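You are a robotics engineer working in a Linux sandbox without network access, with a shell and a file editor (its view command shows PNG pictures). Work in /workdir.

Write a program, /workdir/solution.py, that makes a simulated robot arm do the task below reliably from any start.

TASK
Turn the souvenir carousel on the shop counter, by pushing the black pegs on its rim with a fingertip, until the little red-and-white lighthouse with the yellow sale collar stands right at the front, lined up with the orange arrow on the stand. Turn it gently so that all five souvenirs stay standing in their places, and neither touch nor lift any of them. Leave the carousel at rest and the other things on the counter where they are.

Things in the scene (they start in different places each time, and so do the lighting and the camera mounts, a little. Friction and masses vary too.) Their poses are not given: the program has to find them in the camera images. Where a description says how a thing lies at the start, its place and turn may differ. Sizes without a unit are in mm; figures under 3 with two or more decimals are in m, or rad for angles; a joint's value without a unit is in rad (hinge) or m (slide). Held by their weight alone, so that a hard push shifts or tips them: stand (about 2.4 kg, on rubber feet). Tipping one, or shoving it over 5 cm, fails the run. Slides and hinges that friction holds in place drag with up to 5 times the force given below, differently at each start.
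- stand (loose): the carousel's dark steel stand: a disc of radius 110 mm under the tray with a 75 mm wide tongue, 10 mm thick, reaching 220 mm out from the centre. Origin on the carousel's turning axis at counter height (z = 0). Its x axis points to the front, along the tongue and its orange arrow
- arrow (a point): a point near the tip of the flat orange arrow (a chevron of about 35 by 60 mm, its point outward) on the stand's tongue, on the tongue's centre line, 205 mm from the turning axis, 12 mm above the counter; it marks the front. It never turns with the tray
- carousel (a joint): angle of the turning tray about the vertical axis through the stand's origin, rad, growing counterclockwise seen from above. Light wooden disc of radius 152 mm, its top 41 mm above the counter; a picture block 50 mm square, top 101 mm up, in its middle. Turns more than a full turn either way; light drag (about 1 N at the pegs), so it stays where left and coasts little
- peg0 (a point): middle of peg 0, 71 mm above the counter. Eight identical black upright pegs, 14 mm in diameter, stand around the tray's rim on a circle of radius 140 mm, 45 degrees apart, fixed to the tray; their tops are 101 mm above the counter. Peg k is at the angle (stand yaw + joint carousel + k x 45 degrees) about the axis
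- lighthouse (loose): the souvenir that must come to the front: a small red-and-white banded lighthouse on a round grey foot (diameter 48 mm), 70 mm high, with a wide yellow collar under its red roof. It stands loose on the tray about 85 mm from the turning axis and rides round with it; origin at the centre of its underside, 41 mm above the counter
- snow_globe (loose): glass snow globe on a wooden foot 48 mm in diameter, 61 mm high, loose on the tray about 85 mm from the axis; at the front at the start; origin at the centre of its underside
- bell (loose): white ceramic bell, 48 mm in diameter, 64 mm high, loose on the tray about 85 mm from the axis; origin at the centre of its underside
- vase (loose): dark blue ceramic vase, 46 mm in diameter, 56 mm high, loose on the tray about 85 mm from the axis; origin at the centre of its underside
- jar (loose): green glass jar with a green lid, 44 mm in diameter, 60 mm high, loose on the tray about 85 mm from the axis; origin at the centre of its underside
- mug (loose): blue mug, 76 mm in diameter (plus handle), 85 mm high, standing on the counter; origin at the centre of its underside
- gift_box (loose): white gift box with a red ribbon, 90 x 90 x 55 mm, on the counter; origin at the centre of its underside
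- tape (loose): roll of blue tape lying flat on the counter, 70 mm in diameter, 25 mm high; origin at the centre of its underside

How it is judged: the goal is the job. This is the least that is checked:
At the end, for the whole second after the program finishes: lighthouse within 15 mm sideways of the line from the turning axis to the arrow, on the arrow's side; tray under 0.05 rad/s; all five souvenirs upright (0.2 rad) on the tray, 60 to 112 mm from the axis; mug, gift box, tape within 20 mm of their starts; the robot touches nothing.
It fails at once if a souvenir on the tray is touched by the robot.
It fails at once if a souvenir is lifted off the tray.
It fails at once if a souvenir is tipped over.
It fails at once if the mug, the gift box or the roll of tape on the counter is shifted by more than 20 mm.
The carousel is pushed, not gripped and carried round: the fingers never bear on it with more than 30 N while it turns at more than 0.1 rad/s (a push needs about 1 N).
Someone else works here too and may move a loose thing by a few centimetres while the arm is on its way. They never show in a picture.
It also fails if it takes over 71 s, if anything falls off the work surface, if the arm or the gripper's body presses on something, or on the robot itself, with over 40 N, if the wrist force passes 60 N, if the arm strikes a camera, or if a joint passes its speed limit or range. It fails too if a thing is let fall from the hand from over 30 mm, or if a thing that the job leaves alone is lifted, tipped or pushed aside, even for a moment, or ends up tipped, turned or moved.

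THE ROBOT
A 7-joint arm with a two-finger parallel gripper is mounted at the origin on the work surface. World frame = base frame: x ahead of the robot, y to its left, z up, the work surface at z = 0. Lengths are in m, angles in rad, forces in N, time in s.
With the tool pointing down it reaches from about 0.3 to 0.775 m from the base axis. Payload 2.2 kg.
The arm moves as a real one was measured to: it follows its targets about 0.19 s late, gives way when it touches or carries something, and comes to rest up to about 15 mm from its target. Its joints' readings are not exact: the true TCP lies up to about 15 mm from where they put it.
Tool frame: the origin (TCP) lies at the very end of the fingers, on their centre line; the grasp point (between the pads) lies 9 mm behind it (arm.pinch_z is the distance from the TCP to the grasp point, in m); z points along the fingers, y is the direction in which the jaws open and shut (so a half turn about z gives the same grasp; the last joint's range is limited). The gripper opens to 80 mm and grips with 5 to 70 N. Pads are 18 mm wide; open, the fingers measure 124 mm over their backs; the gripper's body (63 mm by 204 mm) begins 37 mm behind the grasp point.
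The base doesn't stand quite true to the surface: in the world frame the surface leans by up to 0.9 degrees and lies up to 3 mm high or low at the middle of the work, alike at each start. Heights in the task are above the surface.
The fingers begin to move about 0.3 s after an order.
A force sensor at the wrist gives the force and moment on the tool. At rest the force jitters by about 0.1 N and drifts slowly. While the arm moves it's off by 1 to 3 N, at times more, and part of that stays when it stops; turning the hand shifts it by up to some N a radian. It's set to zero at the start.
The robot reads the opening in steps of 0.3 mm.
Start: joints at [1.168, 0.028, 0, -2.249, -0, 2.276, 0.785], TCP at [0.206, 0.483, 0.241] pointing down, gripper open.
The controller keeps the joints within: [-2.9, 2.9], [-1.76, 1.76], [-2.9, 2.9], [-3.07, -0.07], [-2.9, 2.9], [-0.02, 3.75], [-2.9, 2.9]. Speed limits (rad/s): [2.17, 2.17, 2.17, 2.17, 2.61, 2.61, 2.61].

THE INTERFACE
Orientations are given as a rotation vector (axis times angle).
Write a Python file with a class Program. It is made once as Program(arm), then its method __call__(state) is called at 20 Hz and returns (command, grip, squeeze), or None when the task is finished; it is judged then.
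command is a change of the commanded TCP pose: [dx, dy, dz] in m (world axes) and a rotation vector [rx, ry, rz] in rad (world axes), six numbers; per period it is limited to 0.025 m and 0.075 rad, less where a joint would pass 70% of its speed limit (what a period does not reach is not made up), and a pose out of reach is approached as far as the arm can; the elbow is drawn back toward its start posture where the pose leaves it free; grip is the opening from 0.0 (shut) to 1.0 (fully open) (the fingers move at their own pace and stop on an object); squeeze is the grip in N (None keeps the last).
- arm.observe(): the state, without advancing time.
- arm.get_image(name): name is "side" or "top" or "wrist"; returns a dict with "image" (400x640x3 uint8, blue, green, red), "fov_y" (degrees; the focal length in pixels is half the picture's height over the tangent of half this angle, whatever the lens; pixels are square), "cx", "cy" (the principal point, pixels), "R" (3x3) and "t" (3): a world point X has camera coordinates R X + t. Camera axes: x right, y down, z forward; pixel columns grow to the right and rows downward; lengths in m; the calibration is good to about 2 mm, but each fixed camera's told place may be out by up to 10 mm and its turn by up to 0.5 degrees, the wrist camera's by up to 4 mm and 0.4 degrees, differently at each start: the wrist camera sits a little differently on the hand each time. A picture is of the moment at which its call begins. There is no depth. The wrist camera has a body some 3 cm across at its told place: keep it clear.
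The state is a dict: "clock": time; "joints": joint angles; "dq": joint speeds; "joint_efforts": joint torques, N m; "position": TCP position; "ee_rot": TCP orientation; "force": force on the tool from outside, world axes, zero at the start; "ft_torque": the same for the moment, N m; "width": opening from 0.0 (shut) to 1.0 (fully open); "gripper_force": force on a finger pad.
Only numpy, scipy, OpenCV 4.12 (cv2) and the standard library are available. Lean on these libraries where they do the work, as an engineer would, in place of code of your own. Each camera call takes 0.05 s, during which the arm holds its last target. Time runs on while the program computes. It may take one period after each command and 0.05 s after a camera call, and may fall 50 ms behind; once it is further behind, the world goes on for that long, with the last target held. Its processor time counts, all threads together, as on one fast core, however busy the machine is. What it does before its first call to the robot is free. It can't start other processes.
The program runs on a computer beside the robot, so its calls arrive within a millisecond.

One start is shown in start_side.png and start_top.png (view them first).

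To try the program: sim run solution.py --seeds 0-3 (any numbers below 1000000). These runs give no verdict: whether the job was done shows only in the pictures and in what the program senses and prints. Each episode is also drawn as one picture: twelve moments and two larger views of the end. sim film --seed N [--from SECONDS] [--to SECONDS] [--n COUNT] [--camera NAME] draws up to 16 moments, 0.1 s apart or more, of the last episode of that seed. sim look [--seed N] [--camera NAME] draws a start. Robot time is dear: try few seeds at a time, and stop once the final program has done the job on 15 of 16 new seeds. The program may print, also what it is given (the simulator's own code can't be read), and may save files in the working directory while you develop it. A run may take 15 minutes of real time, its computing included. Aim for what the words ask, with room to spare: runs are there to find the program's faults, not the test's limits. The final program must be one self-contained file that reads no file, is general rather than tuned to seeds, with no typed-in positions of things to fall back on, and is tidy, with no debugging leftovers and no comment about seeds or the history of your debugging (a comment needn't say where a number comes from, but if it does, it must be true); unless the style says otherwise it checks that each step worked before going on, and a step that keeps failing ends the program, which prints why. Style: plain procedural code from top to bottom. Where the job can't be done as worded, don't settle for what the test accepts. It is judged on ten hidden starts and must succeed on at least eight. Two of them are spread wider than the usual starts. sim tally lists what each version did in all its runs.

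View /workdir/start_side.png

View /workdir/start_top.png

```bash
cd /workdir; ls -la; sim --help; sim run --help; sim look --help; nproc; python3 -V
```

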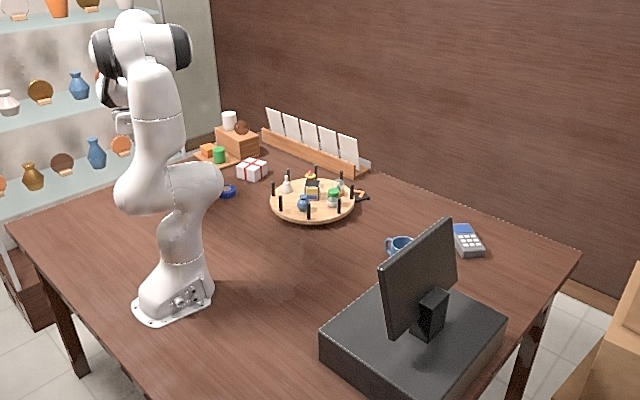

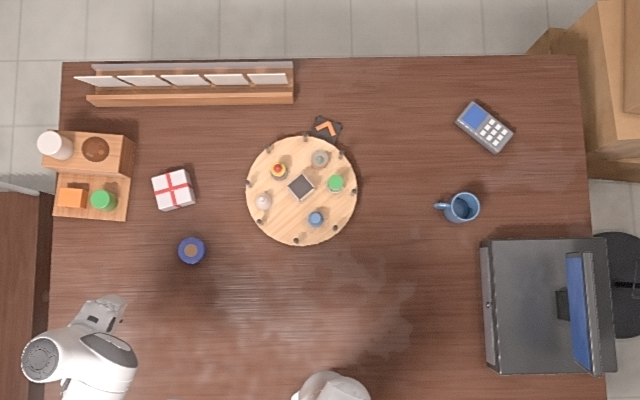

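```text
total 736
drwxr-xr-x  3 agent agent   4096 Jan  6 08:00 .
drwxr-xr-x 23 root  root    4096 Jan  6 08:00 ..
drwxr-xr-x  2 agent agent   4096 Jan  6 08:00 pics
-rw-r--r--  1 agent agent 399016 Jan  1  1970 start_side.png
-rw-r--r--  1 agent agent 336824 Jan  1  1970 start_top.png
usage: sim [-h] {run,look,film,tally} ...

positional arguments:
  {run,look,film,tally}

options:
  -h, --help            show this help message and exit
usage: sim run [-h] [--seeds SEEDS] [--film] program

positional arguments:
  program

options:
  -h, --help     show this help message and exit
  --seeds SEEDS
  --film
usage: sim look [-h] [--seed SEED] [--camera CAMERA]

options:
  -h, --help       show this help message and exit
  --seed SEED
  --camera CAMERA
4
Python 3.13.15
```

```bash
cd /workdir; for s in 0 1 2 3 4 5 6 7; do sim look --seed $s --camera top; done; sim look --seed 0 --camera wrist; sim look --seed 0; ls pics; sim film --help; sim tally
```

```text
picture: /workdir/pics/look_1.png
picture: /workdir/pics/look_2.png
picture: /workdir/pics/look_3.png
picture: /workdir/pics/look_4.png
picture: /workdir/pics/look_5.png
picture: /workdir/pics/look_6.png
picture: /workdir/pics/look_7.png
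picture: /workdir/pics/look_8.png
picture: /workdir/pics/look_9.png
picture: /workdir/pics/look_10.png
look_1.png
look_10.png
look_2.png
look_3.png
look_4.png
look_5.png
look_6.png
look_7.png
look_8.png
look_9.png
usage: sim film [-h] [--seed SEED] [--from START] [--to STOP] [--n N]
                [--camera CAMERA]

options:
  -h, --help       show this help message and exit
  --seed SEED
  --from START
  --to STOP
  --n N
  --camera CAMERA
no runs yet
```

```bash
cd /workdir; python3 -c "
import cv2,numpy as np
im=[cv2.imread(f'pics/look_{i}.png') for i in range(1,11)]
print([i.shape for i in im])
cv2.imwrite('m.png',np.vstack([np.hstack(im[i:i+2]) for i in range(0,8,2)]))"
```

View /workdir/m.png

View /workdir/pics/look_9.png

```text
[(400, 640, 3), (400, 640, 3), (400, 640, 3), (400, 640, 3), (400, 640, 3), (400, 640, 3), (400, 640, 3), (400, 640, 3), (400, 640, 3), (400, 640, 3)]
```

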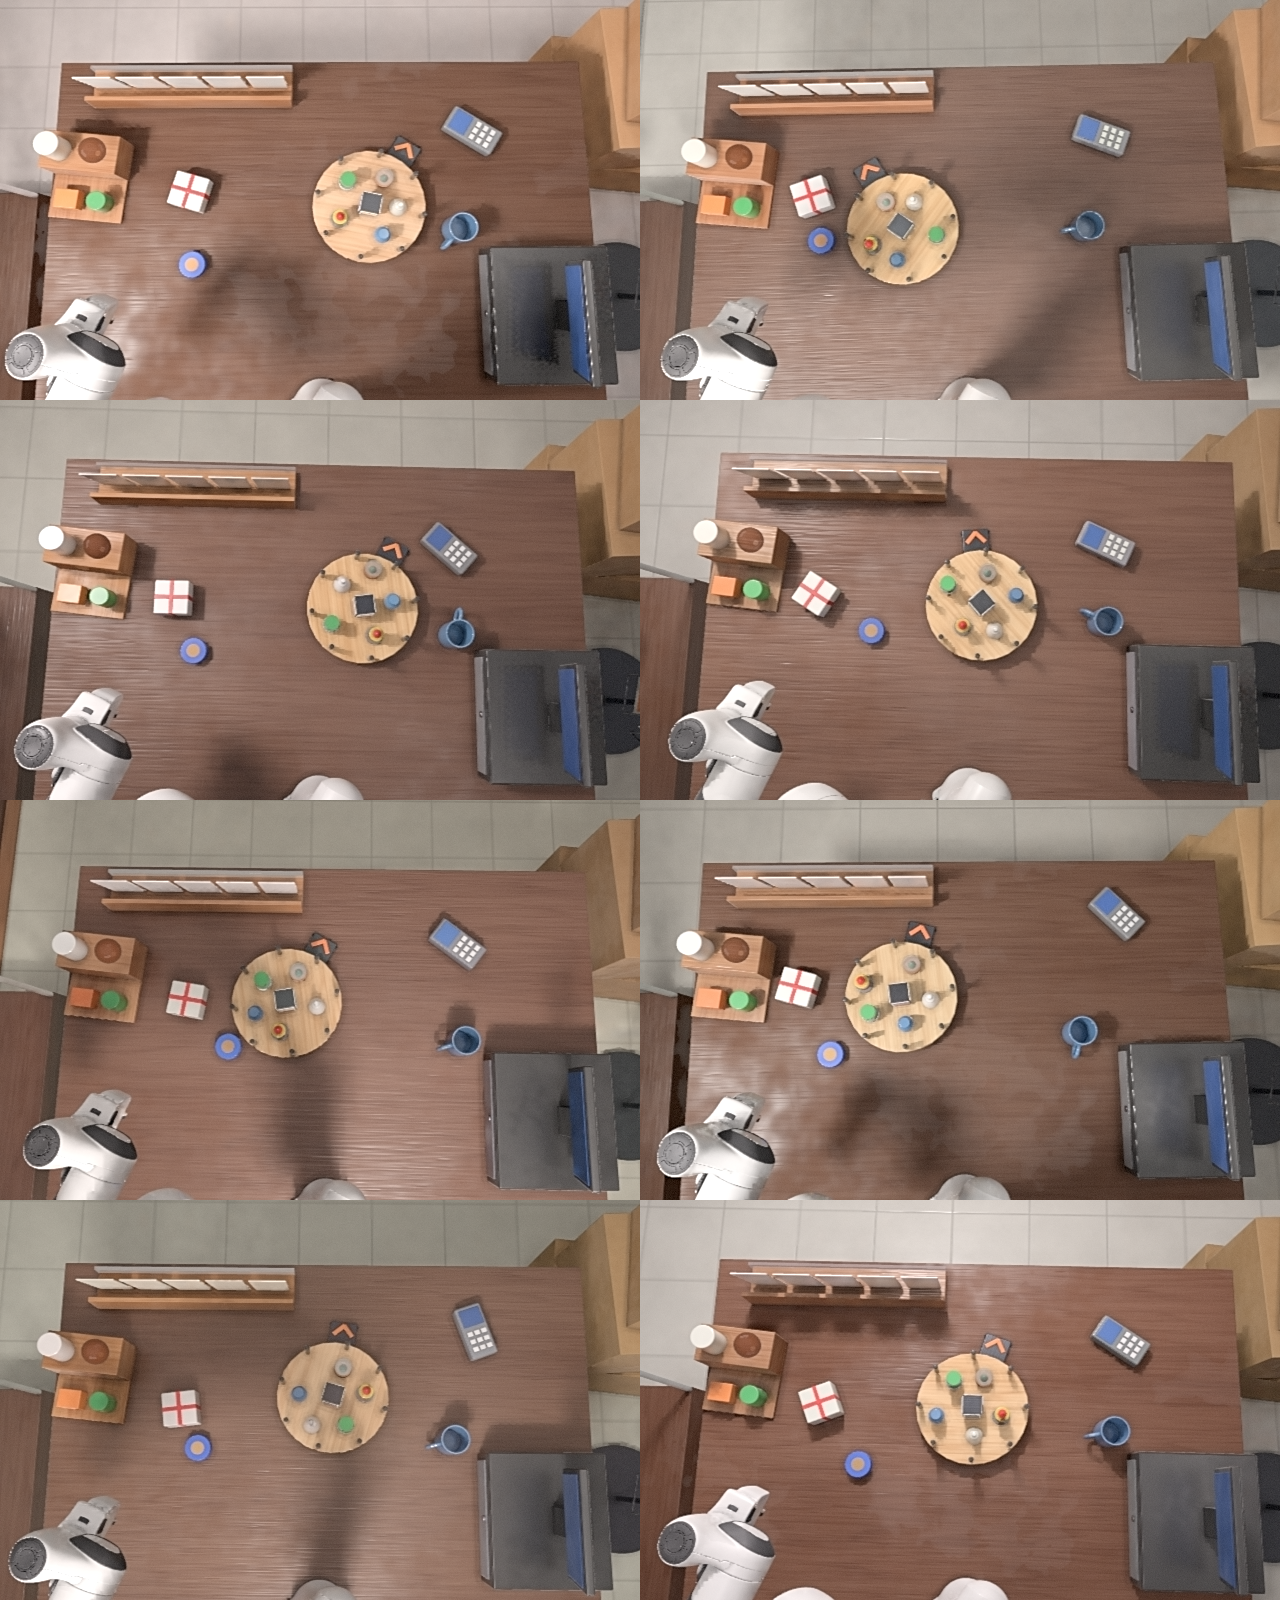

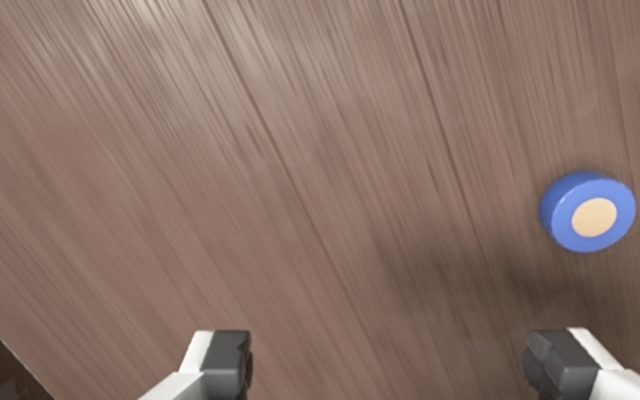

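```bash
cd /workdir; mkdir -p dev; cat > dev/probe.py <<'E'
import numpy as np, pickle, cv2
from scipy.spatial.transform import Rotation as Rot
def down(y): return Rot.from_euler('z',y)*Rot.from_euler('x',np.pi)
class Program:
    def __init__(s,arm):
        s.arm=arm; s.g=s.run(); s.log=[]; s.shots=[]
        s.st=arm.observe(); s.p=np.array(s.st['position']); s.r=Rot.from_rotvec(s.st['ee_rot'])
    def __call__(s,st):
        s.st=st; s.log.append((st,s.p.copy(),s.r.as_rotvec()))
        return next(s.g,None)
    def shot(s,names):
        for n in names:
            st=s.arm.observe(); im=s.arm.get_image(n); s.shots.append((n,st,im))
            if n=='wrist':
                R=np.array(im['R']);c=-R.T@im['t'];T=Rot.from_rotvec(st['ee_rot']).as_matrix()
                print('cam in tool',(T.T@(c-st['position'])).round(4),(T.T@R.T).round(3).tolist(),im['fov_y'],im['cx'],im['cy'],'err',(st['position']-s.p).round(4))
            else:
                R=np.array(im['R']);print(n,(-R.T@im['t']).round(3),im['fov_y'],im['cx'],im['cy'],list(im))
    def move(s,p,y,T):
        p0=s.p.copy();r0=s.r;w=(down(y)*r0.inv()).as_rotvec();n=int(T*20)
        for i in range(1,n+25):
            u=min(i/n,1);u=u*u*(3-2*u)
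            pn=p0+u*(np.array(p)-p0);rn=Rot.from_rotvec(w*u)*r0
            c=np.r_[pn-s.p,(rn*s.r.inv()).as_rotvec()];s.p=pn;s.r=rn
            yield c,0.0,20
    def run(s):
        print(s.st)
        s.shot(['top','side','wrist'])
        for p,y,T in [((.48,0,.38),0,3.5),((.45,0,.28),0,1.5),((.40,-.03,.17),0,1.5),((.45,.08,.17),-1,2),((.45,-.15,.17),1,3)]:
            yield from s.move(p,y,T)
            s.shot(['wrist','top','side'])
        pickle.dump((s.log,s.shots),open('/workdir/dev/probe.pkl','wb'))
E
sim run dev/probe.py --seeds 3; python3 -c "
import pickle,cv2,numpy as np
log,sh=pickle.load(open('dev/probe.pkl','rb'))
w=[i['image'] for n,s,i in sh if n=='wrist'][1:];t=[i['image'] for n,s,i in sh if n=='top'][1:]
cv2.imwrite('m.png',np.vstack([np.hstack(x) for x in zip(w,t)]))"
```

View /workdir/m.png

```text
seed 3: ran (19.7 s)
  peaks (forces smoothed over 0.04 s; joint_speed as a share of its limit): {'wrist_N': 0.47, 'joint_speed': 0.48}
  printed:
    {'clock': 0.0, 'joints': array([ 1.16789931e+00,  2.66636722e-02, -1.19136476e-03, -2.24812012e+00,
            6.24130407e-06,  2.27647306e+00,  7.85402446e-01]), 'dq': array([ 3.13601399e-04,  2.09393005e-03, -5.02510919e-04, -1.18907126e-03,
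            6.44686060e-05, -2.28883679e-03,  3.97982942e-05]), 'joint_efforts': array([  0.60298763, -28.80462266,   0.67785911,  20.68996651,
             0.46410835,   2.21289757,  -0.05224107]), 'position': array([0.20656929, 0.48306148, 0.24197548]), 'ee_rot': array([-2.62128507e+00, -1.72995951e+00, -2.23739583e-03]), 'force': array([0., 0., 0.]), 'ft_torque': array([-0.00187777, -0.00261044, -0.00399182]), 'gripper_force': 0.0, 'width': 0.9994285714285716}
    top [0.335 0.016 1.416] 43.11709469706092 324.83825092920034 197.46173346411297 ['image', 'fov_y', 'cx', 'cy', 'R', 't']
    side [-0.513 -0.949  0.888] 46.10450520670752 324.2373826798547 189.8246134686464 ['image', 'fov_y', 'cx', 'cy', 'R', 't']
    cam in tool [ 0.0814 -0.0178 -0.0921] [[-0.0, -0.928, -0.372], [1.0, -0.001, 0.001], [-0.001, -0.372, 0.928]] 54.08941921382184 319.66854033348136 197.96526451019002 err [ 0. -0.  0.]
    cam in tool [ 0.0814 -0.0178 -0.0921] [[-0.0, -0.928, -0.372], [1.0, -0.001, 0.001], [-0.001, -0.372, 0.928]] 54.08941921382184 319.66854033348136 197.96526451019002 err [ 0.0001 -0.0018 -0.0022]
    top [0.335 0.016 1.416] 43.11709469706092 324.83825092920034 197.46173346411297 ['image', 'fov_y', 'cx', 'cy', 'R', 't']
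    side [-0.513 -0.949  0.888] 46.10450520670752 324.2373826798547 189.8246134686464 ['image', 'fov_y', 'cx', 'cy', 'R', 't']
    cam in tool [ 0.0815 -0.0178 -0.0921] [[-0.0, -0.928, -0.372], [1.0, -0.001, 0.001], [-0.001, -0.372, 0.928]] 54.08941921382184 319.66854033348136 197.96526451019002 err [-0.0003 -0.0021  0.0026]
    top [0.335 0.016 1.416] 43.11709469706092 324.83825092920034 197.46173346411297 ['image', 'fov_y', 'cx', 'cy', 'R', 't']
    side [-0.513 -0.949  0.888] 46.10450520670752 324.2373826798547 189.8246134686464 ['image', 'fov_y', 'cx', 'cy', 'R', 't']
    cam in tool [ 0.0814 -0.0178 -0.0921] [[-0.0, -0.928, -0.372], [1.0, -0.001, 0.001], [-0.001, -0.372, 0.928]] 54.08941921382184 319.66854033348136 197.96526451019002 err [ 0.0002 -0.0013  0.002 ]
    top [0.335 0.016 1.416] 43.11709469706092 324.83825092920034 197.46173346411297 ['image', 'fov_y', 'cx', 'cy', 'R', 't']
    side [-0.513 -0.949  0.888] 46.10450520670752 324.2373826798547 189.8246134686464 ['image', 'fov_y', 'cx', 'cy', 'R', 't']
    cam in tool [ 0.0814 -0.0178 -0.0921] [[-0.0, -0.928, -0.372], [1.0, -0.001, 0.001], [-0.001, -0.372, 0.928]] 54.08941921382184 319.66854033348136 197.96526451019002 err [-0.0025 -0.0041  0.0001]
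    top [0.335 0.016 1.416] 43.11709469706092 324.83825092920034 197.46173346411297 ['image', 'fov_y', 'cx', 'cy', 'R', 't']
    side [-0.513 -0.949  0.888] 46.10450520670752 324.2373826798547 189.8246134686464 ['image', 'fov_y', 'cx', 'cy', 'R', 't']
    cam in tool [ 0.0814 -0.0178 -0.0921] [[-0.0, -0.928, -0.372], [1.0, -0.001, 0.001], [-0.001, -0.372, 0.928]] 54.08941921382184 319.66854033348136 197.96526451019002 err [-0.0013  0.0012  0.0006]
    top [0.335 0.016 1.416] 43.11709469706092 324.83825092920034 197.46173346411297 ['image', 'fov_y', 'cx', 'cy', 'R', 't']
    side [-0.513 -0.949  0.888] 46.10450520670752 324.2373826798547 189.8246134686464 ['image', 'fov_y', 'cx', 'cy', 'R', 't']
seed 3 drawn, picture: /workdir/pics/film_1_3.png
1 run
```

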